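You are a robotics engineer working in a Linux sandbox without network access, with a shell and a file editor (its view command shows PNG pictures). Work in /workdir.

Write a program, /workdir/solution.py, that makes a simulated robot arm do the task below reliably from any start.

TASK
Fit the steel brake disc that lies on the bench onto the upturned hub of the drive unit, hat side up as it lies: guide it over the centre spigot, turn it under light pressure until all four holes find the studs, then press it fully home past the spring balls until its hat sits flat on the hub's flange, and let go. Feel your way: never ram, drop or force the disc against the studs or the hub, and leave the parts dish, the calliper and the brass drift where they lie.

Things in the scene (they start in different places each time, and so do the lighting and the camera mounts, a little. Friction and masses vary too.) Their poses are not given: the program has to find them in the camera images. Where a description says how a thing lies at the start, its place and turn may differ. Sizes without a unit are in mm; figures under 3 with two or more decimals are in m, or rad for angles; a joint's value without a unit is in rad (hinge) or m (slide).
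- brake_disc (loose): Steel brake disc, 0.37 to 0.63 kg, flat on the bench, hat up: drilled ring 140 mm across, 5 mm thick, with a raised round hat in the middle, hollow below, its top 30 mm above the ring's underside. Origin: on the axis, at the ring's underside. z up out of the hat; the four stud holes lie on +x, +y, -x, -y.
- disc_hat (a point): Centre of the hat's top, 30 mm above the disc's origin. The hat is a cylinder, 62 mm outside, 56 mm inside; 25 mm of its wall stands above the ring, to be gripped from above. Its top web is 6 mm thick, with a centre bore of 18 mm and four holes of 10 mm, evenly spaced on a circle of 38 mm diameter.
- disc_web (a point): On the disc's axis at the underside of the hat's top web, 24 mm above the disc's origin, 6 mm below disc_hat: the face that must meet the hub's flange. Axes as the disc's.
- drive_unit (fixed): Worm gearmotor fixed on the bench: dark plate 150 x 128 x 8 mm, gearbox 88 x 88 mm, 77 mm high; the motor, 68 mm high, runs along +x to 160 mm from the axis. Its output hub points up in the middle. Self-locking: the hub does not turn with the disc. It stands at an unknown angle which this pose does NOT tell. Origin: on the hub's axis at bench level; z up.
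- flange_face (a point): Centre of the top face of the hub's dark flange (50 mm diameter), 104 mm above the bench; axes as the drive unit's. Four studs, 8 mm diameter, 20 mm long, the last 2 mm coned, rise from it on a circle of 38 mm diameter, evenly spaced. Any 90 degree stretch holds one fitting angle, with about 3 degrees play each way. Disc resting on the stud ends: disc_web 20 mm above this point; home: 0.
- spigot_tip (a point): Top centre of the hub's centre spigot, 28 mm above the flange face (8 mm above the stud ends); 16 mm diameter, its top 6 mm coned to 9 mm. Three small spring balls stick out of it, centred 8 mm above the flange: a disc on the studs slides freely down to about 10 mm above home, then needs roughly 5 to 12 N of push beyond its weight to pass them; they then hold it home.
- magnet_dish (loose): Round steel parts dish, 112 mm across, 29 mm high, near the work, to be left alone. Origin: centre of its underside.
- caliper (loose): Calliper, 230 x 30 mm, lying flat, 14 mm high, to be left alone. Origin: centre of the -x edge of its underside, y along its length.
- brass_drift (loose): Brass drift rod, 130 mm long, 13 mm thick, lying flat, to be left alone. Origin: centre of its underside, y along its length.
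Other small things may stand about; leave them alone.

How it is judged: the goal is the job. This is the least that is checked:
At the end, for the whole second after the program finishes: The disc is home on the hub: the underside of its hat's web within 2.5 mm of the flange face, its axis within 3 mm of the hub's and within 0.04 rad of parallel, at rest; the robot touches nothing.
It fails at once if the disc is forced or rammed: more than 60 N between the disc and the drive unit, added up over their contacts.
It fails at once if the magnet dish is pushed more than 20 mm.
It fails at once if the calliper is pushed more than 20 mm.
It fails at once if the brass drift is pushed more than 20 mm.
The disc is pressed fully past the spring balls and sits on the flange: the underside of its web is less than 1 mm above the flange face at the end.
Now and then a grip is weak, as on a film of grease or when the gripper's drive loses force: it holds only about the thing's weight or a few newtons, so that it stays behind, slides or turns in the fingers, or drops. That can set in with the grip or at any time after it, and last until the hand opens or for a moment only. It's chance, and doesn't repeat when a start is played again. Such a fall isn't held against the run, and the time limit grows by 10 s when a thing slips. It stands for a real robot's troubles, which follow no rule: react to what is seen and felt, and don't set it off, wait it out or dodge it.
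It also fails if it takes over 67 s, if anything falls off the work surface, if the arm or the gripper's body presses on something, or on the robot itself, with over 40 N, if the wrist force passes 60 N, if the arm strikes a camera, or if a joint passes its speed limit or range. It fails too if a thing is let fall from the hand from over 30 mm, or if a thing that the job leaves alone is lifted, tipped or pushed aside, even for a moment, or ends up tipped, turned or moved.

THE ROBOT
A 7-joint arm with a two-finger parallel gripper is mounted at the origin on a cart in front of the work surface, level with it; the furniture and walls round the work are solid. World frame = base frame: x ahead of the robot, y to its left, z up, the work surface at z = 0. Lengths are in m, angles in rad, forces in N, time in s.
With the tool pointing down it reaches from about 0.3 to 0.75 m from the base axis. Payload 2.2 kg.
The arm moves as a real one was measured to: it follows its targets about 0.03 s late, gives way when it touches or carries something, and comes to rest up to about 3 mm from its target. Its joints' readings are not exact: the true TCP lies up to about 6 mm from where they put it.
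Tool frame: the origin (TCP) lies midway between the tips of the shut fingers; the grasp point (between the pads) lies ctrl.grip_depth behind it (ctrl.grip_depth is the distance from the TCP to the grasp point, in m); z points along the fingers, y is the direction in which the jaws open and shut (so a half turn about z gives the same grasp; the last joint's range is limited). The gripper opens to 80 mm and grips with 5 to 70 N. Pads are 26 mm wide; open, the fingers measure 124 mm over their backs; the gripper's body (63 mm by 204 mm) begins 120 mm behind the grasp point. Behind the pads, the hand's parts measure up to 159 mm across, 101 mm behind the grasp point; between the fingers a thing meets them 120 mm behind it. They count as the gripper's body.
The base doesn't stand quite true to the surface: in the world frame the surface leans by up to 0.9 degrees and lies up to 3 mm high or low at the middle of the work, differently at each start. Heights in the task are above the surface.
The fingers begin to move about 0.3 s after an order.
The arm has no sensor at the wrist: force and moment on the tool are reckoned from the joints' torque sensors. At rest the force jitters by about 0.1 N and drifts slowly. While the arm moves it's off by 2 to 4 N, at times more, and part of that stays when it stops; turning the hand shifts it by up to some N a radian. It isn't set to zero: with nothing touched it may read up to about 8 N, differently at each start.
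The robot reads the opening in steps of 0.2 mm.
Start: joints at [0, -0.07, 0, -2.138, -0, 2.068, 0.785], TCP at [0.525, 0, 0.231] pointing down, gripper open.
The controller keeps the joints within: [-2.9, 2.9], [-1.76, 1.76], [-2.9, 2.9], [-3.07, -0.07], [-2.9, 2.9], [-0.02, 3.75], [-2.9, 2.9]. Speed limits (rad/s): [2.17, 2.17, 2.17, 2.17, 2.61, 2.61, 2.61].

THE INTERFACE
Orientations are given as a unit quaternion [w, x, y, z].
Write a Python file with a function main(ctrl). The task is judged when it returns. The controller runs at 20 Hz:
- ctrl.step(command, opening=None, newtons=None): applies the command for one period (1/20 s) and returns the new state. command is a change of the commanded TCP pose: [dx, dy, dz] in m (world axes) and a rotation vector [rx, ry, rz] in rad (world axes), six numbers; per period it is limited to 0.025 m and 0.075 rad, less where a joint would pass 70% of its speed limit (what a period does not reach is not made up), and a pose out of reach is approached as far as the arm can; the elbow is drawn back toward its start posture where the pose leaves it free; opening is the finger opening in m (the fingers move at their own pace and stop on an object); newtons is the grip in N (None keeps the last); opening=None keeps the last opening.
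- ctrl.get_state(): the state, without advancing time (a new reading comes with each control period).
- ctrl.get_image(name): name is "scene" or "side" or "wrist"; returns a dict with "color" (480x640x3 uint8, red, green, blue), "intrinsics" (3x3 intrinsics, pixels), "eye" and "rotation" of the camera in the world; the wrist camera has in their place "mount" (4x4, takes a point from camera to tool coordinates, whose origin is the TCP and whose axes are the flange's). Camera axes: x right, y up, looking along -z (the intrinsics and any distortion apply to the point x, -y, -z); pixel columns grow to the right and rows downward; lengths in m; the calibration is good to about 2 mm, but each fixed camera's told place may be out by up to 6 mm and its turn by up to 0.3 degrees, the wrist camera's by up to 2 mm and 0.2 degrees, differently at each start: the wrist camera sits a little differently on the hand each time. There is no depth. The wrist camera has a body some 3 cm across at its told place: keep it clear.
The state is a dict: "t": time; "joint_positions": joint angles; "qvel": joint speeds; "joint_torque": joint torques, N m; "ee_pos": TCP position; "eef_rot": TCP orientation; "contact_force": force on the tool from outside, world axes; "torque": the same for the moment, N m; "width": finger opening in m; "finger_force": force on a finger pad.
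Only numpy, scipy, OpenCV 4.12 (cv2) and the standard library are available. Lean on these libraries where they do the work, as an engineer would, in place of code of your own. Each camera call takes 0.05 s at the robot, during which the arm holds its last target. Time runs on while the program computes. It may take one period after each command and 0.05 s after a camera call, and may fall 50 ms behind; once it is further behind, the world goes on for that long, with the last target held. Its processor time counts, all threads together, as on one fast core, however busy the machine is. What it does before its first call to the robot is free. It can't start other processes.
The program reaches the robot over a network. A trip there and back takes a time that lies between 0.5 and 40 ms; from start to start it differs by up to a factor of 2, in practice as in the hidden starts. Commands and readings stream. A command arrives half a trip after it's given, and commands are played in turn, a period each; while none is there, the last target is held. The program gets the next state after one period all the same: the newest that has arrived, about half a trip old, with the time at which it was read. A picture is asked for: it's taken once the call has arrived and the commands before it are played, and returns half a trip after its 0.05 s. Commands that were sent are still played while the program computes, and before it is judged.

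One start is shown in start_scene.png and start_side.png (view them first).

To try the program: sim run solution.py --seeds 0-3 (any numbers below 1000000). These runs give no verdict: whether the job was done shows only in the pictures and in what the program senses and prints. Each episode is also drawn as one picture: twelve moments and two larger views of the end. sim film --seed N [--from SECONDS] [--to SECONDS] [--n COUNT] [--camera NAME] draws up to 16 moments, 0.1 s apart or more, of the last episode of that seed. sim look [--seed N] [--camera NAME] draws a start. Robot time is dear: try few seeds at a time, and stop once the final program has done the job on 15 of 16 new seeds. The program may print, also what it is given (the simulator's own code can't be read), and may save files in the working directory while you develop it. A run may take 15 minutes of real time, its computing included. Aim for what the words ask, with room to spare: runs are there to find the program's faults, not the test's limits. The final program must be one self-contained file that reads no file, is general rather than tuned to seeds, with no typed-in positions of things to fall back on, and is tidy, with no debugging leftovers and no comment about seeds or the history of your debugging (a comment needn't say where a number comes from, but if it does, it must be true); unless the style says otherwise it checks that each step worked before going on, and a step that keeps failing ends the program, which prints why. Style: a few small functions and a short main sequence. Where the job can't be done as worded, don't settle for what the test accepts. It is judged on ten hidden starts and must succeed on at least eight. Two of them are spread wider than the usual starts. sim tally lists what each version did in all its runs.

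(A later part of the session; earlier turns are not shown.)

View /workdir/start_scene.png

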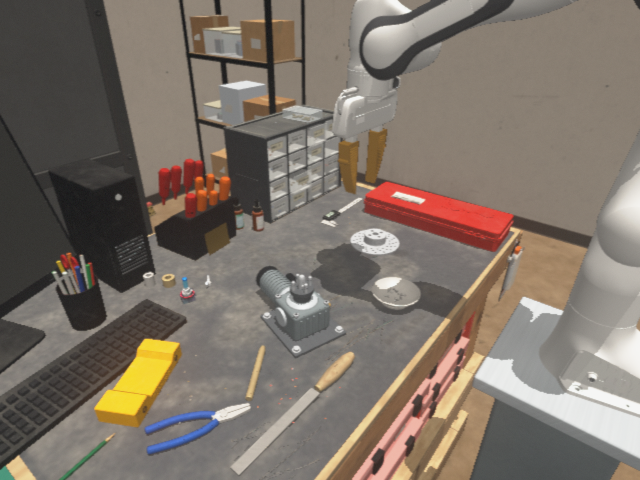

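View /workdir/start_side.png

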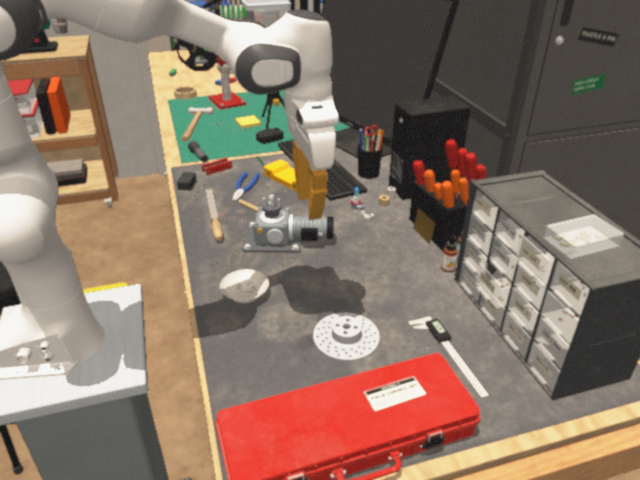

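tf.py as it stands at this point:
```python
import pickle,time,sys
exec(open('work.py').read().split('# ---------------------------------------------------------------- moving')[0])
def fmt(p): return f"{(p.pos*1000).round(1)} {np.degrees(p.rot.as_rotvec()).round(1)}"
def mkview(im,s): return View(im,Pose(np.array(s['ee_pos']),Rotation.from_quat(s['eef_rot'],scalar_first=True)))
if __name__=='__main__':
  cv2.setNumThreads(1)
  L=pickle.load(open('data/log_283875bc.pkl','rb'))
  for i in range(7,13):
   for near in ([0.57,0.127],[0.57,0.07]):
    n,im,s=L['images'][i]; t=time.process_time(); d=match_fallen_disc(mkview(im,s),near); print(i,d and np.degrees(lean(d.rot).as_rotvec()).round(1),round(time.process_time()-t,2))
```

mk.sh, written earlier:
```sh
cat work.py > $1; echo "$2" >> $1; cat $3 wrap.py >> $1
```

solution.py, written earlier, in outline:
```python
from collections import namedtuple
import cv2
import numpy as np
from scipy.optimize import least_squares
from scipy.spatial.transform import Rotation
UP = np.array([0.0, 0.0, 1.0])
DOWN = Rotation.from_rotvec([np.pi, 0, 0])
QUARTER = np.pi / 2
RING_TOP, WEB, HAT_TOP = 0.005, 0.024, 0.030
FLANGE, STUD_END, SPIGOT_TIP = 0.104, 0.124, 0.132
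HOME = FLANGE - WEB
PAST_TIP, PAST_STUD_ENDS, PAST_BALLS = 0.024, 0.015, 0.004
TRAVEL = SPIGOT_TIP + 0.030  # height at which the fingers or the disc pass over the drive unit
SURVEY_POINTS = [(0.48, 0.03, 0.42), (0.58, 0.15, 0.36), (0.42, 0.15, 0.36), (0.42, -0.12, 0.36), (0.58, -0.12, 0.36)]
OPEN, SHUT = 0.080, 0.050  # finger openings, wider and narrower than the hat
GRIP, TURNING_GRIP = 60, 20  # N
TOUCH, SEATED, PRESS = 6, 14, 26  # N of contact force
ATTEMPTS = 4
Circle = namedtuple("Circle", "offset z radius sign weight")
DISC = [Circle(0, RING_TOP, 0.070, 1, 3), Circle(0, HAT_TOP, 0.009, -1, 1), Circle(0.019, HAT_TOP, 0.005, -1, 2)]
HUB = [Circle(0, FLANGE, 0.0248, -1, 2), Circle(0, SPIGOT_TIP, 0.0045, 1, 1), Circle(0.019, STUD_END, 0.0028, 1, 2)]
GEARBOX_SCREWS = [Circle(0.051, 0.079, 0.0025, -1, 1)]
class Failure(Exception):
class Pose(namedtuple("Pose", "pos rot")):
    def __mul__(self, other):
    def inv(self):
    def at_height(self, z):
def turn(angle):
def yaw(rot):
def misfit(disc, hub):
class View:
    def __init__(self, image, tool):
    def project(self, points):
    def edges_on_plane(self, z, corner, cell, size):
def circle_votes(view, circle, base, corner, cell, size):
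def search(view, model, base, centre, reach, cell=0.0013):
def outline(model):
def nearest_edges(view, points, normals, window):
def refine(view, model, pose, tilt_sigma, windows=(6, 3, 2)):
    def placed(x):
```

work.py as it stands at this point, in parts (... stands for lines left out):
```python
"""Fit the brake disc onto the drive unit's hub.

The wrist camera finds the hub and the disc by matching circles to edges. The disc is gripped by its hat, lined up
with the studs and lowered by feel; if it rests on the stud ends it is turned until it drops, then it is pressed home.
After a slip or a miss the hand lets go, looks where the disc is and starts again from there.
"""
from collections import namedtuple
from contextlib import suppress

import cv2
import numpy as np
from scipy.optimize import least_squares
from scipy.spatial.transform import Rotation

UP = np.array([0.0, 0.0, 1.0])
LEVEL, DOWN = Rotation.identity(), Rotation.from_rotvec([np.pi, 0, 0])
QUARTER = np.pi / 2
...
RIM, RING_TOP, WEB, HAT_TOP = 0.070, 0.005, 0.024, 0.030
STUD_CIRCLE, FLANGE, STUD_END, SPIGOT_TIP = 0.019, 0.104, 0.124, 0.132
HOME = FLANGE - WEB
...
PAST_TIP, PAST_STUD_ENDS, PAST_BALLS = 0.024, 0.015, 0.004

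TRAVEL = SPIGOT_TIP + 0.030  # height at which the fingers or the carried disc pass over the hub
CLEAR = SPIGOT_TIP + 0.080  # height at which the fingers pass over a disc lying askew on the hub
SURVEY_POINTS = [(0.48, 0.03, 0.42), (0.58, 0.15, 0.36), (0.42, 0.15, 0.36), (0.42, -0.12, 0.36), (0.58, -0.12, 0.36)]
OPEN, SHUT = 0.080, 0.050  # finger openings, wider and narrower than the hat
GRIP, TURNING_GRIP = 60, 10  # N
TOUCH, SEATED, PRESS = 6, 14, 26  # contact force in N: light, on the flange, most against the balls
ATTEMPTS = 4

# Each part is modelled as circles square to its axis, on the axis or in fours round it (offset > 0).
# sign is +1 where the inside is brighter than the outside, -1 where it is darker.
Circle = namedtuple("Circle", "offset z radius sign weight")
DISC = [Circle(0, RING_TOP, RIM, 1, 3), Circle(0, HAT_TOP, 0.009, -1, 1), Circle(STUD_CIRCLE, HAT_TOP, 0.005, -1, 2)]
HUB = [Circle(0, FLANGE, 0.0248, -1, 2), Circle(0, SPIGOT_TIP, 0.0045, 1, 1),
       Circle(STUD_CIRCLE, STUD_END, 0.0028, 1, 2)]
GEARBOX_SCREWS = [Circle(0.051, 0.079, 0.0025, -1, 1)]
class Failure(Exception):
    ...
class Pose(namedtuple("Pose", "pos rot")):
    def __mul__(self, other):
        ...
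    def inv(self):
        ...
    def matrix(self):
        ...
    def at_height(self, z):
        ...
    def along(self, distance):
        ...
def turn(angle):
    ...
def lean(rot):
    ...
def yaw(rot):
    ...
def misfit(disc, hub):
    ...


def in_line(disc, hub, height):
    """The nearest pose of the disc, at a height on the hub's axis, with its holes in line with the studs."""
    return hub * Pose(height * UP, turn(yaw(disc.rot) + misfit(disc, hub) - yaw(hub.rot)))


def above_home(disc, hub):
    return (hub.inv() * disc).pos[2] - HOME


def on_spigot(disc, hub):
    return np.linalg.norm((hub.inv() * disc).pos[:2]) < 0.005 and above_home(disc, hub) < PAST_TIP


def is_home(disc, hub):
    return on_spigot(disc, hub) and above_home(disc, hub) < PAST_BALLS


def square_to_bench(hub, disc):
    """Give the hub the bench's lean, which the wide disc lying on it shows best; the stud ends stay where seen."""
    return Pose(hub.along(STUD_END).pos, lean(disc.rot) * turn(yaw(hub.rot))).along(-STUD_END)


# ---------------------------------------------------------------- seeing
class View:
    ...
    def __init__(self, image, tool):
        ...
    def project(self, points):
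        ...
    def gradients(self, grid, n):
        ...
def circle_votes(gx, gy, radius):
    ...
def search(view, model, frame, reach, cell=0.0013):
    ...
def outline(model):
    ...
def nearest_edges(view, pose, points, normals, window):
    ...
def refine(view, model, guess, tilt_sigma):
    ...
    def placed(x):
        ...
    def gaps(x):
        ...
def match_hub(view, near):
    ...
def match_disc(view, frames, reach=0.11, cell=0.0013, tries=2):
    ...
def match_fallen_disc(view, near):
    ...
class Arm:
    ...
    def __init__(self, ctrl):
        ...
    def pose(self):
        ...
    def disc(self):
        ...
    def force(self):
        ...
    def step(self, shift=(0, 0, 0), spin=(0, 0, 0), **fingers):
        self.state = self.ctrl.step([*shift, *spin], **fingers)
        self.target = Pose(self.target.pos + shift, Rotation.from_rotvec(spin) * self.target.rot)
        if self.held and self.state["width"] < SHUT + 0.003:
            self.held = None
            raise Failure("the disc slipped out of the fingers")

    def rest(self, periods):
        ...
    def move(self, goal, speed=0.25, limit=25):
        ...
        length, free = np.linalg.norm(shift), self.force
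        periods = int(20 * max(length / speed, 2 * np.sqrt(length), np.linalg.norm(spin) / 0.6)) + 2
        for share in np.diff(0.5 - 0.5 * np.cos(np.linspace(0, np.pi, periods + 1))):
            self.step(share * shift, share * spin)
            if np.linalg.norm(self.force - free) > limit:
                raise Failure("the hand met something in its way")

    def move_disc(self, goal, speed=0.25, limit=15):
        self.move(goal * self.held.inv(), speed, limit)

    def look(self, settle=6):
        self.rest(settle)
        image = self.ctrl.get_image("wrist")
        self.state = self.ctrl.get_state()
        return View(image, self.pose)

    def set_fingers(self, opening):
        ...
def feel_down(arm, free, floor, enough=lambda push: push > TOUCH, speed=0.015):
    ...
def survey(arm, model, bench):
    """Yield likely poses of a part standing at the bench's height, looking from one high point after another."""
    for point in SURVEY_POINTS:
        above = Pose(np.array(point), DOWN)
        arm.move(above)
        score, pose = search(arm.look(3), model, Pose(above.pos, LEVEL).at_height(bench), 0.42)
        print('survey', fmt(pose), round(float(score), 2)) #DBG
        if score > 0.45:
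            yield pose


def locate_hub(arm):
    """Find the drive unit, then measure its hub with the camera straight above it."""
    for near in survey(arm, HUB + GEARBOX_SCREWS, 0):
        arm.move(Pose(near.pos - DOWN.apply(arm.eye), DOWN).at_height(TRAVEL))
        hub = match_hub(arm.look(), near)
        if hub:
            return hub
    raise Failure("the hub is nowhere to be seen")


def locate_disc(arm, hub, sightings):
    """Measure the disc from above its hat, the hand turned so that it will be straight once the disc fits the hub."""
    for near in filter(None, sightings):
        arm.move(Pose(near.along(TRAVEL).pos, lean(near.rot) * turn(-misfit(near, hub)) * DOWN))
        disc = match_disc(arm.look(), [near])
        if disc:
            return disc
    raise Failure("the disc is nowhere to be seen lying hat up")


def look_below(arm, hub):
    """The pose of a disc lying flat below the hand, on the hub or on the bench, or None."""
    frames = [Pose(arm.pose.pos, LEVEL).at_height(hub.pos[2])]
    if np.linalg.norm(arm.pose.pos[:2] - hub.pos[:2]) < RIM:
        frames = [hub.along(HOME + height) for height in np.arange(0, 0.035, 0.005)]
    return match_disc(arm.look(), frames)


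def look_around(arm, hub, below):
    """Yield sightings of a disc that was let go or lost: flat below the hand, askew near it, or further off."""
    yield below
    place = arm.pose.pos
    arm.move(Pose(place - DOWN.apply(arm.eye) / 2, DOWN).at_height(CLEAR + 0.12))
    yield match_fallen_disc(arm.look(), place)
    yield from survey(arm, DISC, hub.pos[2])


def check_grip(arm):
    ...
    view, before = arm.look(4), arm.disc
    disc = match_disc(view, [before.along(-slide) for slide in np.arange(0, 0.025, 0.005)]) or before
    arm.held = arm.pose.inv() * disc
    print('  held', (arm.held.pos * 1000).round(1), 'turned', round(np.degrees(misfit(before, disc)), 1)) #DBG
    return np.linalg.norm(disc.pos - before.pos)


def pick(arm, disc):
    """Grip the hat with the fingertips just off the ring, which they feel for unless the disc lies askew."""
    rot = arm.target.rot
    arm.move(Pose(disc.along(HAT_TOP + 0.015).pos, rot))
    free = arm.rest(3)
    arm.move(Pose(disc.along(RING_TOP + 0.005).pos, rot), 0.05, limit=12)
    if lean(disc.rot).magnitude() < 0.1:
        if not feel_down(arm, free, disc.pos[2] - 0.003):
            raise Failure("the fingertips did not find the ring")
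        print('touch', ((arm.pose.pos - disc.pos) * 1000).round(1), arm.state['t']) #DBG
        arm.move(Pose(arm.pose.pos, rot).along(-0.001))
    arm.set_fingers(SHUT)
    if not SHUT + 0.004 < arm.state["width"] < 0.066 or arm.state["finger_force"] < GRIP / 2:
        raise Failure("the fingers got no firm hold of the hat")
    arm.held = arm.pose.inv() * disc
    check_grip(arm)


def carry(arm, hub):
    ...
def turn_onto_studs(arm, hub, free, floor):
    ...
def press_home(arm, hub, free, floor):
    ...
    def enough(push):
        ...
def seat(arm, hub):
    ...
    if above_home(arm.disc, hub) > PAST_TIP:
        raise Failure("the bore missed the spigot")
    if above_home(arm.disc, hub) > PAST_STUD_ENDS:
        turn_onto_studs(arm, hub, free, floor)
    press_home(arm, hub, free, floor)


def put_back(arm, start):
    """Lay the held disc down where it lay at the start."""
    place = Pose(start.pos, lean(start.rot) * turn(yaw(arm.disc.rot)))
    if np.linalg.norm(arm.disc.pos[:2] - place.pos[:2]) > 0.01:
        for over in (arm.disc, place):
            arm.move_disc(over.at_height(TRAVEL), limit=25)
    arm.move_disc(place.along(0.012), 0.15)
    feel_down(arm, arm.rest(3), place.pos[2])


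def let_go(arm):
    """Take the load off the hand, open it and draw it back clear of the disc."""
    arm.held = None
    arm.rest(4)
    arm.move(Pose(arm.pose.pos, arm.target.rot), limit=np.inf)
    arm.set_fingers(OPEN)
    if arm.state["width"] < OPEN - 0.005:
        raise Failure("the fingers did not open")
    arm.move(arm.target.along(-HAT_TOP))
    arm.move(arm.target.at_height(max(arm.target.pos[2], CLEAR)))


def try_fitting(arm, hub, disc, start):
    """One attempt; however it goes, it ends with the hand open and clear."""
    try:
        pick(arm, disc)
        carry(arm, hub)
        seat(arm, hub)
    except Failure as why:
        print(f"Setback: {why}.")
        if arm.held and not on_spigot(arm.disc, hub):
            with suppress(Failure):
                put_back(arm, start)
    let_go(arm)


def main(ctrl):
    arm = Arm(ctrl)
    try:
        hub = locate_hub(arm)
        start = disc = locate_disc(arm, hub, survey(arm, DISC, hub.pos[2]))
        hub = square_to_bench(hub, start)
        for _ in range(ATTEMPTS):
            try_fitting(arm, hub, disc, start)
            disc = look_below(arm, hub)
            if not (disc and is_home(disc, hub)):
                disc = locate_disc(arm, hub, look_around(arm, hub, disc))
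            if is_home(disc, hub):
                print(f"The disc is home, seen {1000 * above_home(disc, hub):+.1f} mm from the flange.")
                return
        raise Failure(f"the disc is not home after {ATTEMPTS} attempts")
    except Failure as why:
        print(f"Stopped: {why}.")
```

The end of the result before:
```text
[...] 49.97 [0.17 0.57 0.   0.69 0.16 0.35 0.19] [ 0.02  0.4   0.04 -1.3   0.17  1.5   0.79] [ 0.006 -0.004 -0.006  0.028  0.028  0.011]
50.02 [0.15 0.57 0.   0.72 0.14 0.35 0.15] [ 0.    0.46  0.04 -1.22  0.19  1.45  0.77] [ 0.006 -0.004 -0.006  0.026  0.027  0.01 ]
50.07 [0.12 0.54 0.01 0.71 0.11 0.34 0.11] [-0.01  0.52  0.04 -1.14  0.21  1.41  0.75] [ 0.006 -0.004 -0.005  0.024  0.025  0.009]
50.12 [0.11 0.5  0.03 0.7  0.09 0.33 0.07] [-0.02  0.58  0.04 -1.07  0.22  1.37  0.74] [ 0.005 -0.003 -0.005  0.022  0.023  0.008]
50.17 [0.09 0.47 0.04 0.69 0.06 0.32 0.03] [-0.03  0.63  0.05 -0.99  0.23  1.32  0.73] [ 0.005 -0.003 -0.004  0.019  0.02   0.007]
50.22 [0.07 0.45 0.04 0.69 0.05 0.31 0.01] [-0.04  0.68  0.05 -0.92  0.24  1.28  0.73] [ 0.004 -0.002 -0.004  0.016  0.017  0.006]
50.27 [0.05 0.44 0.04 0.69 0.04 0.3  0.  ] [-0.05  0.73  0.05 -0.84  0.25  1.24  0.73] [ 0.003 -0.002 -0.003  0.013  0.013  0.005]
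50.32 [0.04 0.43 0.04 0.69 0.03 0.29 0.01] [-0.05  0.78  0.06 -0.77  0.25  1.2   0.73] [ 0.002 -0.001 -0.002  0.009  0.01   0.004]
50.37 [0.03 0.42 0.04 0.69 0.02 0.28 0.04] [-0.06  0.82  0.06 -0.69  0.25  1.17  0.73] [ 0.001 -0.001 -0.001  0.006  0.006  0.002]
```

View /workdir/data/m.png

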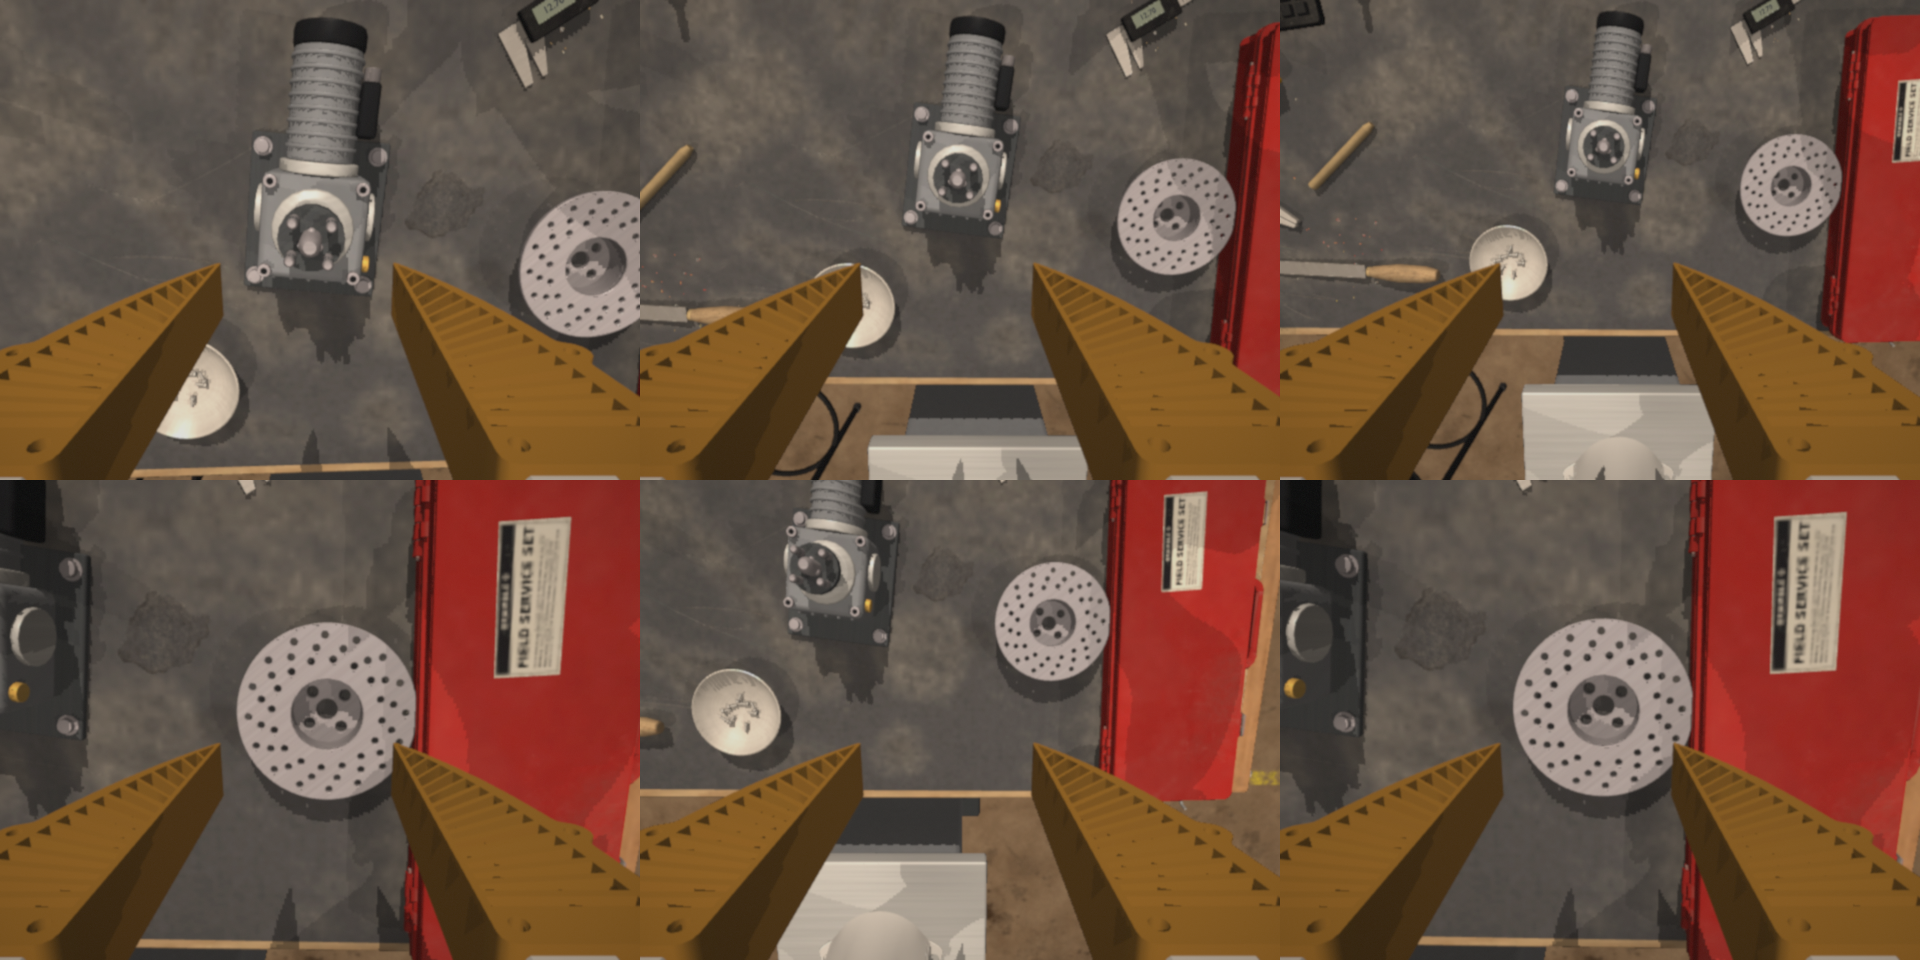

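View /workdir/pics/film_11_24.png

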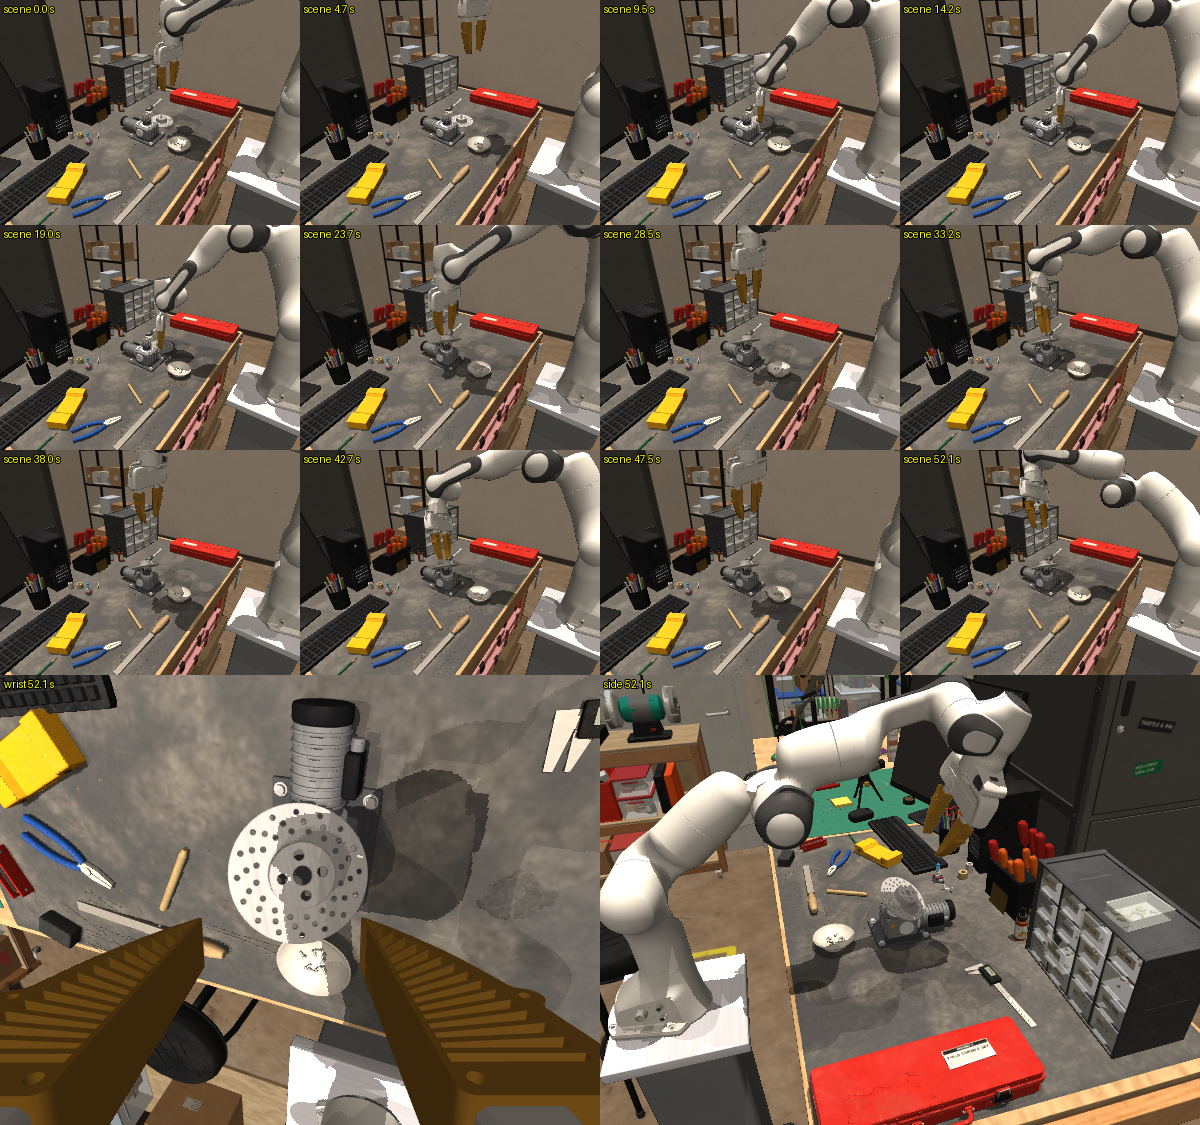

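```bash
cd /workdir; python3 - <<'E'
s=open('work.py').read()
def rep(a,b):
    global s
    assert s.count(a)==1,a
    s=s.replace(a,b)
rep('''    def move_disc(''','''    def reach(self, goal):
        """Move the empty hand to goal, making up for commands that the controller cut short near full stretch."""
        for _ in range(3):
            self.move(goal)
            self.rest(4)
            if np.linalg.norm(self.pose.pos - self.target.pos) < 0.005:
                return
            self.rest(4)
            self.target = self.pose

    def move_disc(''')
rep("def look(self, settle=6):\n        self.rest(settle)","def look(self, settle=2):\n        self.rest(settle)")
rep('''        arm.move(above)
        score, pose = search(arm.look(3),''','''        arm.reach(above)
        score, pose = search(arm.look(),''')
rep("arm.move(Pose(near.pos - DOWN.apply(arm.eye), DOWN)","arm.reach(Pose(near.pos - DOWN.apply(arm.eye), DOWN)")
rep('''        arm.move(Pose(near.along(TRAVEL).pos, lean(near.rot) * turn(-misfit(near, hub)) * DOWN))
''','''        arm.reach(hand_over(near, hub, max(TRAVEL - near.pos[2], 0.09)))
''')
rep('''    """Measure the disc from above its hat, the hand turned so that it will be straight once the disc fits the hub."""''','''    """Measure the disc from straight above its hat, at the first sighting that proves true."""''')
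rep('''def above_home(''','''def hand_over(disc, hub, height):
    """The hand's pose on the disc's axis, turned so that it will be straight once the disc fits the hub."""
    return Pose(disc.along(height).pos, lean(disc.rot) * turn(-misfit(disc, hub)) * DOWN)


def above_home(''')
rep("match_disc(arm.look(), frames)","match_disc(arm.look(6), frames)")
rep("    arm.move(Pose(place - DOWN.apply(arm.eye) / 2","    arm.reach(Pose(place - DOWN.apply(arm.eye) / 2")
rep("def pick(arm, disc):","def pick(arm, disc, hub):")
rep("        pick(arm, disc)","        pick(arm, disc, hub)")
rep('''    rot = arm.target.rot
    arm.move(Pose(disc.along(HAT_TOP + 0.015).pos, rot))
    free = arm.rest(3)
    arm.move(Pose(disc.along(RING_TOP + 0.005).pos, rot), 0.05, limit=12)
''','''    arm.reach(hand_over(disc, hub, HAT_TOP + 0.015))
    free = arm.rest(2)
    arm.move(hand_over(disc, hub, RING_TOP + 0.005), 0.05, limit=12)
''')
rep("arm.move(Pose(arm.pose.pos, rot).along(-0.001))","arm.move(Pose(arm.pose.pos, arm.target.rot).along(-0.001))")
rep("ATTEMPTS = 4","ATTEMPTS = 5")
open('work.py','w').write(s)
E
cat > inj_weak.py <<'E'

_st = Arm.step; _c = seat; G = dict(n=0, weak=False)
def seat(arm, hub):
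    G['n'] += 1
    if G['n'] == 1: G['weak'] = True
    try: _c(arm, hub)
    finally: G['weak'] = False
def step(self, shift=(0,0,0), spin=(0,0,0), **hand):
    if G['weak']: hand = dict(newtons=5)
    _st(self, shift, spin, **hand)
Arm.step = step
E
sh mk.sh d1.py "DIST=0.08" inj_drop.py; sim run d1.py --seeds 24
sh mk.sh d1.py "" inj_weak.py; sim run d1.py --seeds 27
```

```text
seed 24: ran (45.88 s, 5.06 s of it while the program computed)
  peaks (forces smoothed over 0.04 s; joint_speed as a share of its limit): {'wrist_N': 9.86, 'joint_speed': 0.52}
  printed:
    survey [569.6 126.1   0. ] [0.  0.  5.5] 0.77
    hub [570.7 127.3  -2.6] [0.1 0.  6.1] [0.93 1.   1.  ] 0.85568315
    survey [589.1 -36.4  -2.6] [ 0.   0.  32.9] 0.98
    disc [587.4 -36.9  -5.2] [ 0.4 -0.  32.9] [0.98 1.   1.  ] 0.94
    touch [-0.1 -0.1  6.6] 8.625
    disc [587.2 -35.5  -4.4] [ 0.4 -0.  33. ] [1. 1. 1.] 0.81
      held [ 0.2 -2.2  6.6] turned 0.1
    disc [586.4 -35.5 156.6] [ 0.7  0.  33. ] [0.82 1.   0.98] 0.7
      held [ 0.3 -2.2  6.7] turned -0.0
    DROP at 0.048 12.0083
    Setback: the disc slipped out of the fingers.
    disc [574.5 133.   89. ] [ 5.  -3.5 78.4] [0.2  0.31 0.23] 0.25
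    disc [572.2 121.9 101.9] [41.6 -3.4  9.3] [0.84 0.65 0.7 ] 0.61
    disc [570.8 122.5 102.7] [42.1 -3.5  9.5] [1.   0.92 0.95] 0.85
    Setback: the fingers got no firm hold of the hat.
    disc [556.9 164.2  85. ] [ 3.1  3.2 17.4] [0.36 0.23 0.19] 0.32
    disc [572.1 122.8 102.5] [41.6 -3.5  9.2] [0.92 0.81 0.8 ] 0.65
    disc [570.7 122.6 102.7] [42.1 -3.3  9.4] [1.   0.92 0.97] 0.86
    disc [570.6 123.1 102.7] [42.2 -3.3  9.6] [0.96 0.96 0.89] 0.76
      held [-0.8 -2.3 11. ] turned 0.2
    disc [571.  102.3 203.2] [41.9 -3.1  9.5] [0.88 0.92 0.84] 0.65
      held [-0.8 -2.2 11. ] turned 0.2
    disc [570.8 125.4 156.5] [ 0.2 -0.   5.6] [0.77 1.   0.98] 0.65
      held [-0.7 -2.1 11.1] turned -0.3
    disc [570.9 126.6  86.7] [0.1 0.1 6.1] [0.93 0.5  0.83] 0.61
      held [-0.8 -2.  10.8] turned 0.1
    contact 9.3 [ 0.1 -0.6] [-0.6 -0.9  7.5] 38.875
    pressed -0.4 [-3.3 -2.  14.6] 41.75
    disc [571.4 127.   76.8] [ 0.3 -0.7 95.9] [0.98 0.54 0.69] 0.73
    The disc is home, seen -0.7 mm from the flange.
    data/log_283875bc.pkl
seed 24 drawn, picture: /workdir/pics/film_14_24.png
1 run
seed 27: ran (22.88 s, 0.88 s of it while the program computed)
  peaks (forces smoothed over 0.04 s; joint_speed as a share of its limit): {'wrist_N': 9.99, 'joint_speed': 0.44}
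  printed:
    survey [494.2 109.2   0. ] [ 0.   0.  27.4] 0.86
    hub [493.7 112.1  -1.8] [  0.2  -0.3 118.6] [0.97 1.   1.  ] 0.81458443
    survey [469.5 -80.6  -1.8] [ 0.  0. 11.] 0.98
    disc [467.9 -79.2  -4.6] [ 0.4  0.  12.3] [1.   1.   0.97] 0.94
    touch [-0.3 -0.4  6.4] 8.625
    disc [468.  -80.2  -4. ] [ 0.3 -0.  12.3] [1.   1.   0.98] 0.77
      held [-0.2  0.8  6.6] turned -0.0
    disc [466.6 -79.5 157.1] [ 0.7  0.1 12.2] [0.87 0.96 1.  ] 0.73
      held [-0.2  0.8  6.6] turned -0.1
    disc [493.4 110.  156.9] [ 0.4  0.  28.6] [0.74 1.   0.95] 0.63
      held [-0.3  0.8  6.8] turned 0.2
    disc [493.8 111.   87.1] [ 0.4  0.3 28.4] [0.87 0.54 0.77] 0.56
      held [-0.5  0.9  6.8] turned -0.1
    contact 8.9 [-0.6  0.2] [-2.2 -1.1  7.1] 16.225
    pressed -1.0 [-2.9 -1.1 14.8] 18.8583
    disc [494.7 110.9  77.3] [  0.   -0.5 118.3] [0.98 0.5  0.67] 0.71
    The disc is home, seen -0.9 mm from the flange.
    data/log_ab430efb.pkl
seed 27 drawn, picture: /workdir/pics/film_15_27.png
1 run
```

```bash
cd /workdir; python3 - <<'E'
import pickle,numpy as np,glob
L=pickle.load(open('data/log_283875bc.pkl','rb'))
S=L['steps']
for i,(c,k,s) in enumerate(S):
    if k.get('opening')==0.05 and 15<s['t']<40:
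        for c,k,s in S[i-4:i+20:2]: print(round(s['t'],2),(np.array(s['ee_pos'])*1e3).round(1),np.round(s['contact_force'],1),round(s['width']*1e3,1),round(s['finger_force'],1))
        print()
for f in glob.glob('data/log*'):
    S=pickle.load(open(f,'rb'))['steps']
    F=np.array([s['contact_force'] for c,k,s in S if s['width']<0.062 and s['finger_force']>30 and s['ee_pos'][2]>0.125])
    print(f,np.linalg.norm(F-np.median(F,0),axis=1).max().round(1))
E
```

```text
20.94 [570.7 112.8 113.2] [ 0.2 -3.2  1.9] 80.1 0.0
21.04 [570.8 115.1 110.6] [-0.3 -2.4  1. ] 80.1 0.0
21.14 [571.  115.7 110. ] [-0.3 -2.1  1.1] 80.1 0.0
21.24 [571.3 115.3 110.4] [-0.5 -2.2  1. ] 80.1 0.0
21.34 [571.4 115.3 110.7] [-0.7 -2.2  0. ] 80.1 0.0
21.44 [571.6 115.8 111. ] [-1.1 -2.3 -0.2] 77.9 0.0
21.54 [571.7 115.9 111. ] [-0.9 -2.4  0.1] 69.1 0.0
21.64 [571.6 114.  109.5] [-0.1 -2.5 -0.5] 59.5 23.1
21.74 [571.7 114.  109.4] [-0.7 -2.7 -1.2] 58.6 60.0
21.84 [571.7 114.1 109.5] [-0.5 -2.7 -1.3] 58.6 24.2
21.94 [571.7 114.1 109.5] [-0.6 -2.6 -1.3] 59.3 17.7
22.04 [571.7 114.1 109.4] [-0.5 -2.6 -1.1] 59.3 17.6

31.1 [570.6 112.3 113.7] [-0.4 -1.4  0.8] 80.1 0.0
31.2 [570.7 114.9 110.9] [-0.1 -1.2  1.1] 80.1 0.0
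31.3 [570.9 115.6 110. ] [-0.1 -1.2  1. ] 80.1 0.0
31.4 [571.  115.3 110.1] [-0.1 -1.4  1.1] 80.1 0.0
31.5 [571.1 115.4 110.3] [-0.4 -1.4  0.5] 80.1 0.0
31.6 [571.2 115.5 110.5] [-0.2 -1.5  0.7] 77.9 0.0
31.7 [571.3 115.6 110.6] [-0.3 -1.4  0.5] 69.1 0.0
31.8 [571.6 114.3 109.6] [-0.6 -2.6 -1.5] 59.5 16.9
31.9 [571.6 114.1 109.4] [ 0.5 -2.6 -1.5] 56.6 60.0
32.0 [571.6 114.1 109.4] [ 0.4 -2.6 -1.2] 56.6 60.0
32.1 [571.6 114.1 109.4] [ 0.4 -2.6 -1.3] 56.6 60.0
32.2 [571.6 114.1 109.4] [ 0.3 -2.4 -1.3] 56.6 60.0

data/log_37083106.pkl 4.8
data/log_ff974e75.pkl 5.0
data/log_ab430efb.pkl 4.0
data/log_283875bc.pkl 6.3
data/log_bec63fb0.pkl 4.8
data/log_d8615a4f.pkl 4.8
data/log_4d1ee335.pkl 3.5
data/log_b7640aa9.pkl 3.5
data/log_9a60ed1c.pkl 4.9
data/log_cbb25c88.pkl 3.8
data/log_7fc96cc3.pkl 3.1
data/log_a88fbc78.pkl 5.1
```

```bash
cd /workdir; python3 - <<'E'
s=open('work.py').read()
def rep(a,b):
    global s
    assert s.count(a)==1,a
    s=s.replace(a,b)
rep('''self.state["width"] < SHUT + 0.003:''','''self.state["width"] < SHUT + 0.003 and self.state["finger_force"] < 1:''')
rep("from contextlib import suppress\n","")
a=s.index("def put_back"); b=s.index("def let_go")
s=s[:a]+'''def put_back(arm, start):
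    """Lay the held disc down where it lay at the start, unless it slips out on the way."""
    place = Pose(start.pos, lean(start.rot) * turn(yaw(arm.disc.rot)))
    try:
        if np.linalg.norm(arm.disc.pos[:2] - place.pos[:2]) > 0.01:
            for over in (arm.disc, place):
                arm.move_disc(over.at_height(TRAVEL), limit=25)
        arm.move_disc(place.along(0.015), 0.15)
        feel_down(arm, arm.rest(3), place.pos[2])
    except Failure:
        if arm.held:
            raise


'''+s[b:]
a=s.index("def try_fitting")
s=s[:a]+'''def try_fitting(arm, hub, disc, start):
    """One attempt; returns whether the disc was felt to go home. If not, it is no longer held in the air."""
    try:
        pick(arm, disc, hub)
        if not on_hub(disc, hub, PAST_STUD_ENDS):
            carry(arm, hub)
        seat(arm, hub)
        return True
    except Failure as why:
        print(f"Setback: {why}.")
        if arm.held and not on_hub(arm.disc, hub, PAST_TIP):
            put_back(arm, start)
        return False


def main(ctrl):
    arm = Arm(ctrl)
    try:
        hub = locate_hub(arm)
        start = disc = locate_disc(arm, hub, survey(arm, DISC, hub.pos[2]))
        hub = square_to_bench(hub, start)
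        for _ in range(ATTEMPTS):
            pressed = try_fitting(arm, hub, disc, start)
            let_go(arm)
            disc = look_below(arm, hub)
            if not (pressed and disc):
                disc = locate_disc(arm, hub, look_around(arm, hub, disc))
            if pressed and on_hub(disc, hub, PAST_BALLS):
                print(f"The disc is home, seen {1000 * above_home(disc, hub):+.1f} mm from the flange.")
                return
        raise Failure(f"the disc is not home after {ATTEMPTS} attempts")
    except Failure as why:
        print(f"Stopped: {why}.")
'''
a=s.index("def on_spigot"); b=s.index("def square_to_bench")
s=s[:a]+'''def on_hub(disc, hub, height):
    """Whether the disc is round the spigot and less than height above home."""
    return np.linalg.norm((hub.inv() * disc).pos[:2]) < 0.005 and above_home(disc, hub) < height


'''+s[b:]
# pick moves to its own start above the disc, whatever the hand did before
open('work.py','w').write(s)
E
grep -n "on_spigot\|is_home" work.py
sh mk.sh d1.py "DIST=0.004" inj_drop.py; sim run d1.py --seeds 28
cat > neg.py <<'E'
from tf import *
import glob,io,contextlib
cv2.setNumThreads(1); rng=np.random.default_rng(0)
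for f in glob.glob('data/log*')[:8]:
    L=pickle.load(open(f,'rb'))
    for i in (4,5):
        n,im,s=L['images'][i]; v=mkview(im,s)
        _,g=search(v,HUB+GEARBOX_SCREWS,Pose(np.array([*s['ee_pos'][:2],0]),LEVEL),0.085,0.001)
        print(round(float(_),2),refine(v,HUB,g,.002)[0].mean().round(2),end=' | ')
E
python3 neg.py
```

```text
seed 28: ran (25.12 s, 0.91 s of it while the program computed)
  peaks (forces smoothed over 0.04 s; joint_speed as a share of its limit): {'wrist_N': 16.15, 'joint_speed': 0.32}
  printed:
    survey [541.  178.1   0. ] [ 0.  0. 22.] 0.79
    hub [540.6 180.1  -1. ] [-0.  -0.  22.6] [0.92 1.   1.  ] 0.8609279
    survey [ 564.4 -100.1   -1. ] [ 0.   0.  27.4] 0.99
    disc [563.7 -98.9  -2. ] [-0.2  0.2 27.9] [1. 1. 1.] 0.96
    touch [-0.   0.1  6.5] 8.8917
    disc [563.7 -97.8  -1.4] [-0.3  0.1 27.9] [1. 1. 1.] 0.79
      held [-0.2 -1.3  6.6] turned 0.1
    disc [562.9 -97.2 158.2] [-0.   0.1 27.9] [0.97 1.   0.98] 0.78
      held [-0.2 -1.3  6.7] turned -0.1
    DROP at 0.012 12.75
    Setback: the disc slipped out of the fingers.
    disc [541.  179.3  78.1] [-0.1 -0.1 24.7] [0.97 0.62 0.7 ] 0.74
    disc [540.7 179.4  78.1] [-0.1 -0.1 24.7] [0.98 0.58 0.66] 0.66
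    touch [ 0.  -0.2  6.4] 18.15
    disc [540.7 179.8  78.4] [-0.3 -0.  24.8] [0.98 0.65 0.7 ] 0.67
      held [-0.6 -1.3  6.8] turned 0.2
    disc [540.6 179.7  78.3] [-0.3 -0.  24.7] [0.97 0.62 0.7 ] 0.66
      held [-0.6 -1.3  6.7] turned -0.1
    contact -0.7 [-0.  -0.2] [-1.4 -0.3  7.6] 20.275
    pressed -0.9 [-3.4 -1.1 14.9] 21.0417
    disc [541.1 179.5  78.1] [-0.  -0.1 25. ] [0.98 0.58 0.67] 0.74
    The disc is home, seen -0.9 mm from the flange.
    data/log_a8b901c6.pkl
seed 28 drawn, picture: /workdir/pics/film_16_28.png
1 run
0.2 0.07 | 0.32 0.22 | 0.2 0.08 | 0.25 0.22 | 0.36 0.23 | 0.19 0.11 | 0.32 0.14 | 0.25 0.08 | 0.32 0.09 | 0.2 0.12 | 0.28 0.24 | 0.23 0.08 | 0.27 0.11 | 0.22 0.08 | 0.28 0.07 | 0.21 0.07 |
```

```bash
cd /workdir; grep -v '#DBG' work.py > solution.py; awk 'length>120' solution.py; grep -n "fmt(\|print(" solution.py; wc -l solution.py; python3 -m pyflakes solution.py 2>/dev/null; sim run solution.py --seeds 100-103; sim run solution.py --seeds 104-107
```

```text
502:        print(f"Setback: {why}.")
521:                print(f"The disc is home, seen {1000 * above_home(disc, hub):+.1f} mm from the flange.")
525:        print(f"Stopped: {why}.")
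525 solution.py
seed 100: ran (23.17 s, 0.82 s of it while the program computed)
  peaks (forces smoothed over 0.04 s; joint_speed as a share of its limit): {'wrist_N': 10.22, 'joint_speed': 0.37}
  printed:
    The disc is home, seen -1.2 mm from the flange.
seed 101: ran (24.47 s, 0.81 s of it while the program computed)
  peaks (forces smoothed over 0.04 s; joint_speed as a share of its limit): {'wrist_N': 10.82, 'joint_speed': 0.32}
  printed:
    The disc is home, seen -0.8 mm from the flange.
seed 102: ran (23.83 s, 0.87 s of it while the program computed)
  peaks (forces smoothed over 0.04 s; joint_speed as a share of its limit): {'wrist_N': 10.24, 'joint_speed': 0.34}
  printed:
    The disc is home, seen +0.0 mm from the flange.
seed 103: ran (22.97 s, 0.81 s of it while the program computed)
  peaks (forces smoothed over 0.04 s; joint_speed as a share of its limit): {'wrist_N': 11.56, 'joint_speed': 0.47}
  printed:
    The disc is home, seen -1.0 mm from the flange.
seed 100 drawn, picture: /workdir/pics/film_20_100.png
seed 101 drawn, picture: /workdir/pics/film_20_101.png
seed 102 drawn, picture: /workdir/pics/film_20_102.png
seed 103 drawn, picture: /workdir/pics/film_20_103.png
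4 run
seed 104: ran (24.41 s, 0.85 s of it while the program computed)
  peaks (forces smoothed over 0.04 s; joint_speed as a share of its limit): {'wrist_N': 11.14, 'joint_speed': 0.34}
  printed:
    The disc is home, seen -0.2 mm from the flange.
seed 105: ran (23.75 s, 0.79 s of it while the program computed)
  peaks (forces smoothed over 0.04 s; joint_speed as a share of its limit): {'wrist_N': 9.79, 'joint_speed': 0.3}
  printed:
    The disc is home, seen -1.5 mm from the flange.
seed 106: ran (23.12 s, 0.76 s of it while the program computed)
  peaks (forces smoothed over 0.04 s; joint_speed as a share of its limit): {'wrist_N': 10.21, 'joint_speed': 0.57}
  printed:
    The disc is home, seen -0.3 mm from the flange.
seed 107: ran (23.27 s, 0.86 s of it while the program computed)
  peaks (forces smoothed over 0.04 s; joint_speed as a share of its limit): {'wrist_N': 10.04, 'joint_speed': 0.46}
  printed:
    The disc is home, seen -0.3 mm from the flange.
seed 104 drawn, picture: /workdir/pics/film_24_104.png
seed 105 drawn, picture: /workdir/pics/film_24_105.png
seed 106 drawn, picture: /workdir/pics/film_24_106.png
seed 107 drawn, picture: /workdir/pics/film_24_107.png
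4 run
```

```bash
cd /workdir; sim run solution.py --seeds 108-111 | grep -v drawn; sim run solution.py --seeds 112-115 | grep -v drawn; python3 - <<'E'
import cv2,glob,numpy as np
I=[]
for s in range(100,116):
    im=cv2.imread(glob.glob(f'pics/film_*_{s}.png')[-1]); c=cv2.resize(im[675:],(600,225),interpolation=cv2.INTER_AREA); I.append(c)
I+= [I[0]*0]*2
cv2.imwrite('data/m.png',np.vstack([np.hstack(I[i:i+3]) for i in range(0,18,3)]))
E
sim tally
```

View /workdir/data/m.png

```text
seed 108: ran (23.68 s, 0.92 s of it while the program computed)
  peaks (forces smoothed over 0.04 s; joint_speed as a share of its limit): {'wrist_N': 9.13, 'joint_speed': 0.55}
  printed:
    The disc is home, seen -1.1 mm from the flange.
seed 109: ran (23.96 s, 0.75 s of it while the program computed)
  peaks (forces smoothed over 0.04 s; joint_speed as a share of its limit): {'wrist_N': 12.12, 'joint_speed': 0.53}
  printed:
    The disc is home, seen -0.8 mm from the flange.
seed 110: ran (23.14 s, 0.88 s of it while the program computed)
  peaks (forces smoothed over 0.04 s; joint_speed as a share of its limit): {'wrist_N': 9.98, 'joint_speed': 0.38}
  printed:
    The disc is home, seen +0.4 mm from the flange.
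seed 111: ran (24.22 s, 0.75 s of it while the program computed)
  peaks (forces smoothed over 0.04 s; joint_speed as a share of its limit): {'wrist_N': 9.89, 'joint_speed': 0.49}
  printed:
    The disc is home, seen -0.8 mm from the flange.
4 run
seed 112: ran (24.32 s, 0.91 s of it while the program computed)
  peaks (forces smoothed over 0.04 s; joint_speed as a share of its limit): {'wrist_N': 10.79, 'joint_speed': 0.45}
  printed:
    The disc is home, seen -0.2 mm from the flange.
seed 113: ran (23.43 s, 0.82 s of it while the program computed)
  peaks (forces smoothed over 0.04 s; joint_speed as a share of its limit): {'wrist_N': 11.47, 'joint_speed': 0.35}
  printed:
    The disc is home, seen -1.0 mm from the flange.
seed 114: ran (23.42 s, 0.77 s of it while the program computed)
  peaks (forces smoothed over 0.04 s; joint_speed as a share of its limit): {'wrist_N': 9.86, 'joint_speed': 0.32}
  printed:
    The disc is home, seen -1.2 mm from the flange.
seed 115: ran (24.21 s, 0.8 s of it while the program computed)
  peaks (forces smoothed over 0.04 s; joint_speed as a share of its limit): {'wrist_N': 10.71, 'joint_speed': 0.38}
  printed:
    The disc is home, seen -0.7 mm from the flange.
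4 run
versions 1-3: 5 runs
version 4, d1.py: 1 runs, on seeds 20; peak wrist force 9 N, highest fall 1 mm, largest shift of a thing to be left alone 0 mm
version 5, d2.py: 1 runs, on seeds 21; peak wrist force 9 N, highest fall 0 mm, largest shift of a thing to be left alone 0 mm
version 6, d2.py: 1 runs, on seeds 22; peak wrist force 12 N, highest fall 0 mm, largest shift of a thing to be left alone 0 mm
version 7, d1.py: 1 runs, on seeds 23; peak wrist force 9 N, highest fall 61 mm, largest shift of a thing to be left alone 0 mm
version 8, d1.py: 1 runs, on seeds 24; peak wrist force 8 N, highest fall 18 mm, largest shift of a thing to be left alone 0 mm
version 9, d1.py: 1 runs, on seeds 24; peak wrist force 9 N, highest fall 21 mm, largest shift of a thing to be left alone 0 mm
version 10, d1.py: 1 runs, on seeds 25; peak wrist force 8 N, highest fall 27 mm, largest shift of a thing to be left alone 0 mm
version 11, d1.py: 1 runs, on seeds 26; peak wrist force 10 N, highest fall 50 mm, largest shift of a thing to be left alone 0 mm
version 12, d1.py: 1 runs, on seeds 24; peak wrist force 10 N, highest fall 22 mm, largest shift of a thing to be left alone 0 mm
version 13, d1.py: 1 runs, on seeds 27; peak wrist force 10 N, highest fall 0 mm, largest shift of a thing to be left alone 0 mm
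version 14, d1.py: 1 runs, on seeds 28; peak wrist force 16 N, highest fall 35 mm, largest shift of a thing to be left alone 0 mm
version 15, solution.py as it stands: 16 runs, on seeds 100-115; peak wrist force 12 N, highest fall 0 mm, largest shift of a thing to be left alone 0 mm
```

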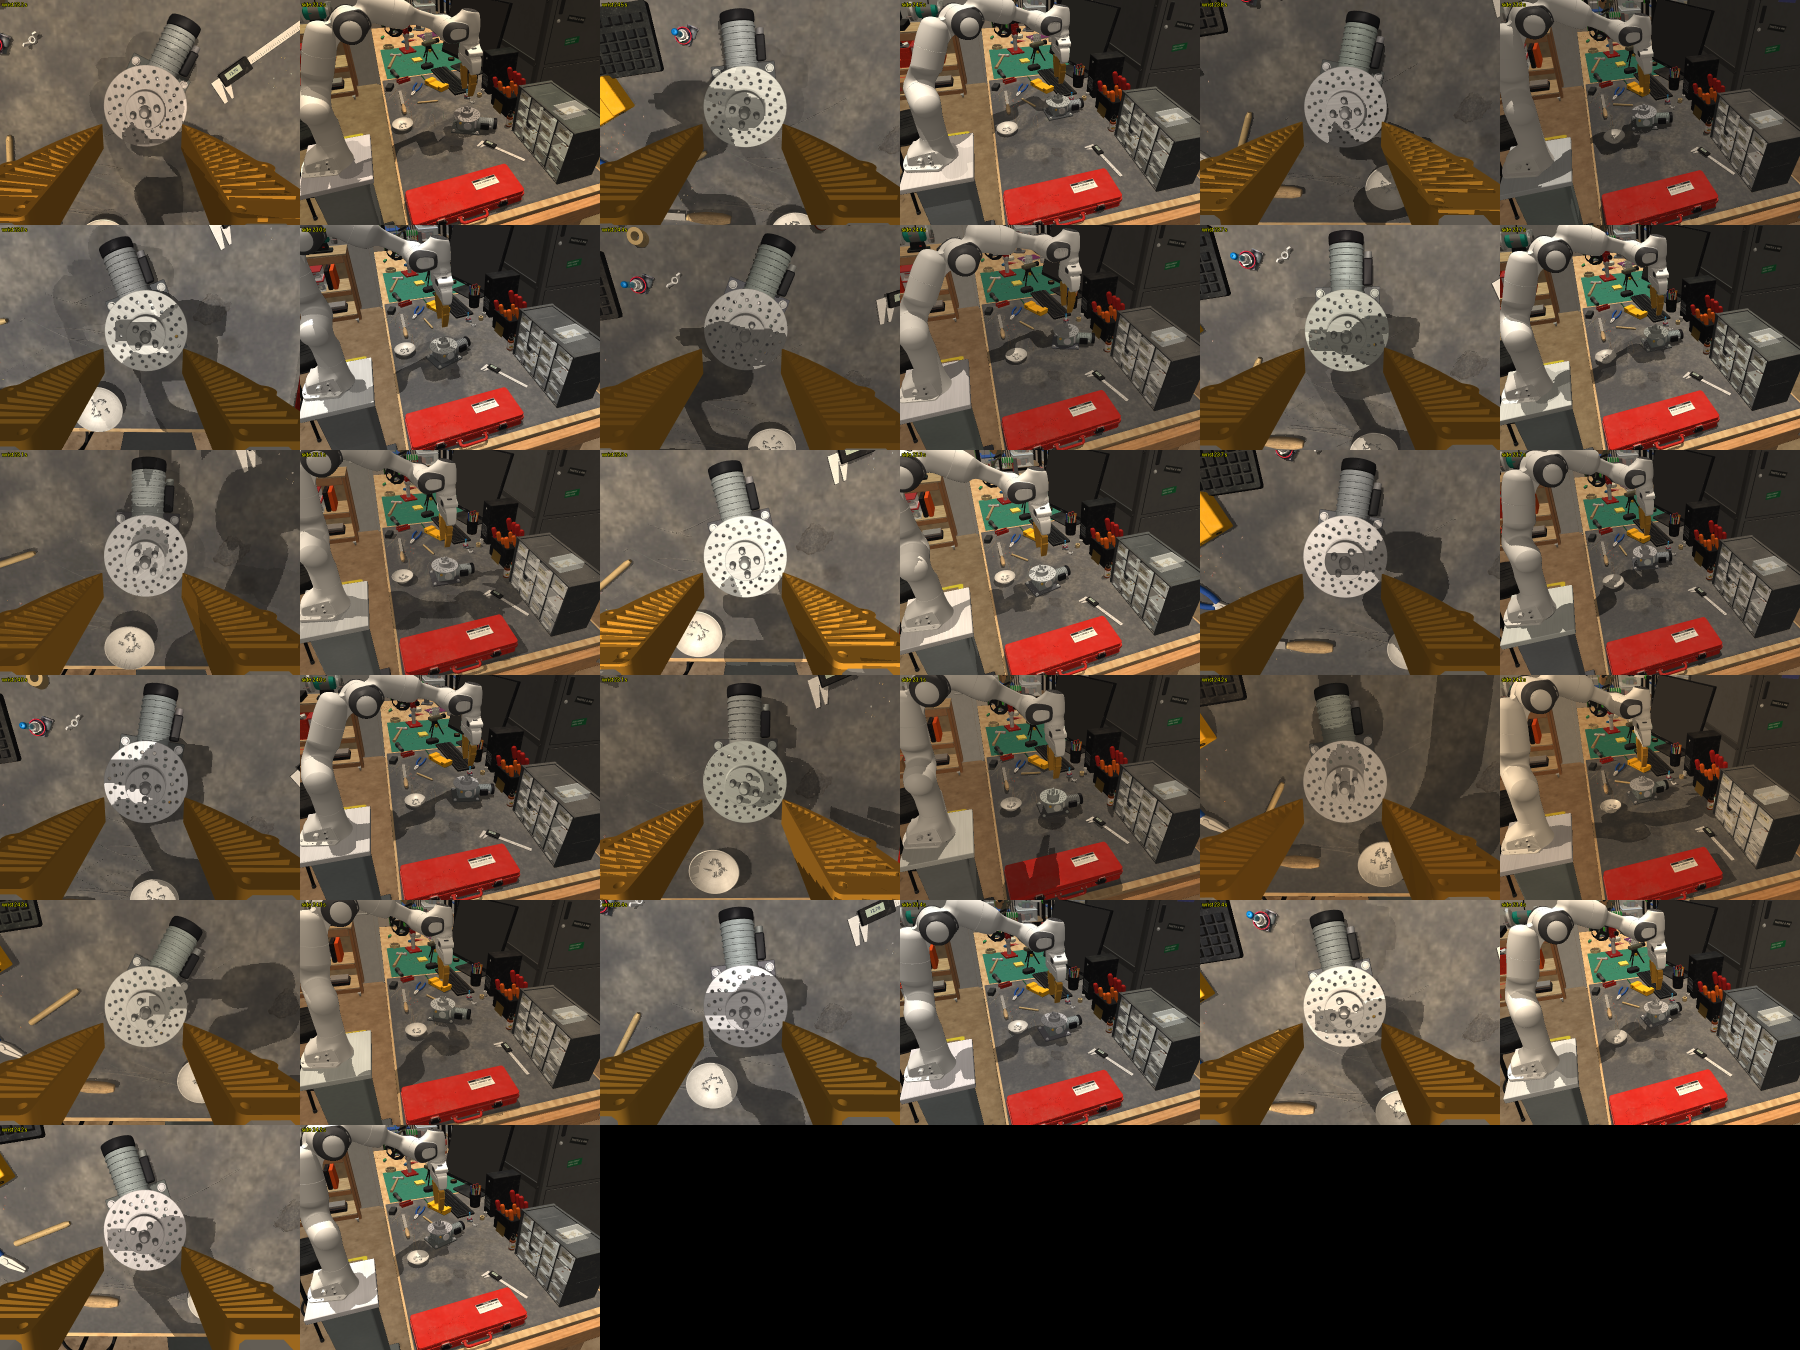

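```bash
cd /workdir; cat > mock.py <<'E'
from solution import *
class C:
    def __init__(s,fit): s.p=np.array([.5,0,.106]); s.r=DOWN; s.fit=np.radians(fit); s.inn=False
    def get_image(s,n): return dict(mount=np.eye(4))
    def get_state(s):
        a=(s.r*DOWN.inv()).as_rotvec()[2]; s.inn|=abs(a-s.fit)<.05
        z=max(s.p[2],.096 if s.inn else .106)
        return dict(ee_pos=[*s.p[:2],z],eef_rot=s.r.as_quat(scalar_first=True),contact_force=[0,0,2000*(z-s.p[2])],width=.059,finger_force=10)
    def step(s,c,**k): s.p=s.p+c[:3]; s.r=Rotation.from_rotvec(c[3:])*s.r; return s.get_state()
for fit in (-7,20,80,170):
    c=C(fit); arm=Arm(c); hub=Pose(np.array([.5,0,0]),LEVEL); arm.held=arm.pose.inv()*hub.along(.1); feel_down(arm,np.zeros(3),.077)
    try: turn_onto_studs(arm,hub,np.zeros(3),.077); print(fit,'dropped to',round(above_home(arm.disc,hub),4))
    except Failure as e: print(fit,e)
E
python3 mock.py; mkdir -p dev; mv act.py d1.py d2.py dbg.py inj_*.py mk.sh mock.py neg.py ov.py probe.py rect.py show.py t7.py tf.py tr.py tv.py vis.py work.py wrap.py z.py dev/; rm -rf __pycache__; ls
```

```text
-7 dropped to 0.01
20 dropped to 0.01
80 dropped to 0.01
170 the holes did not find the studs
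data
dev
pics
solution.py
start_scene.png
start_side.png
```

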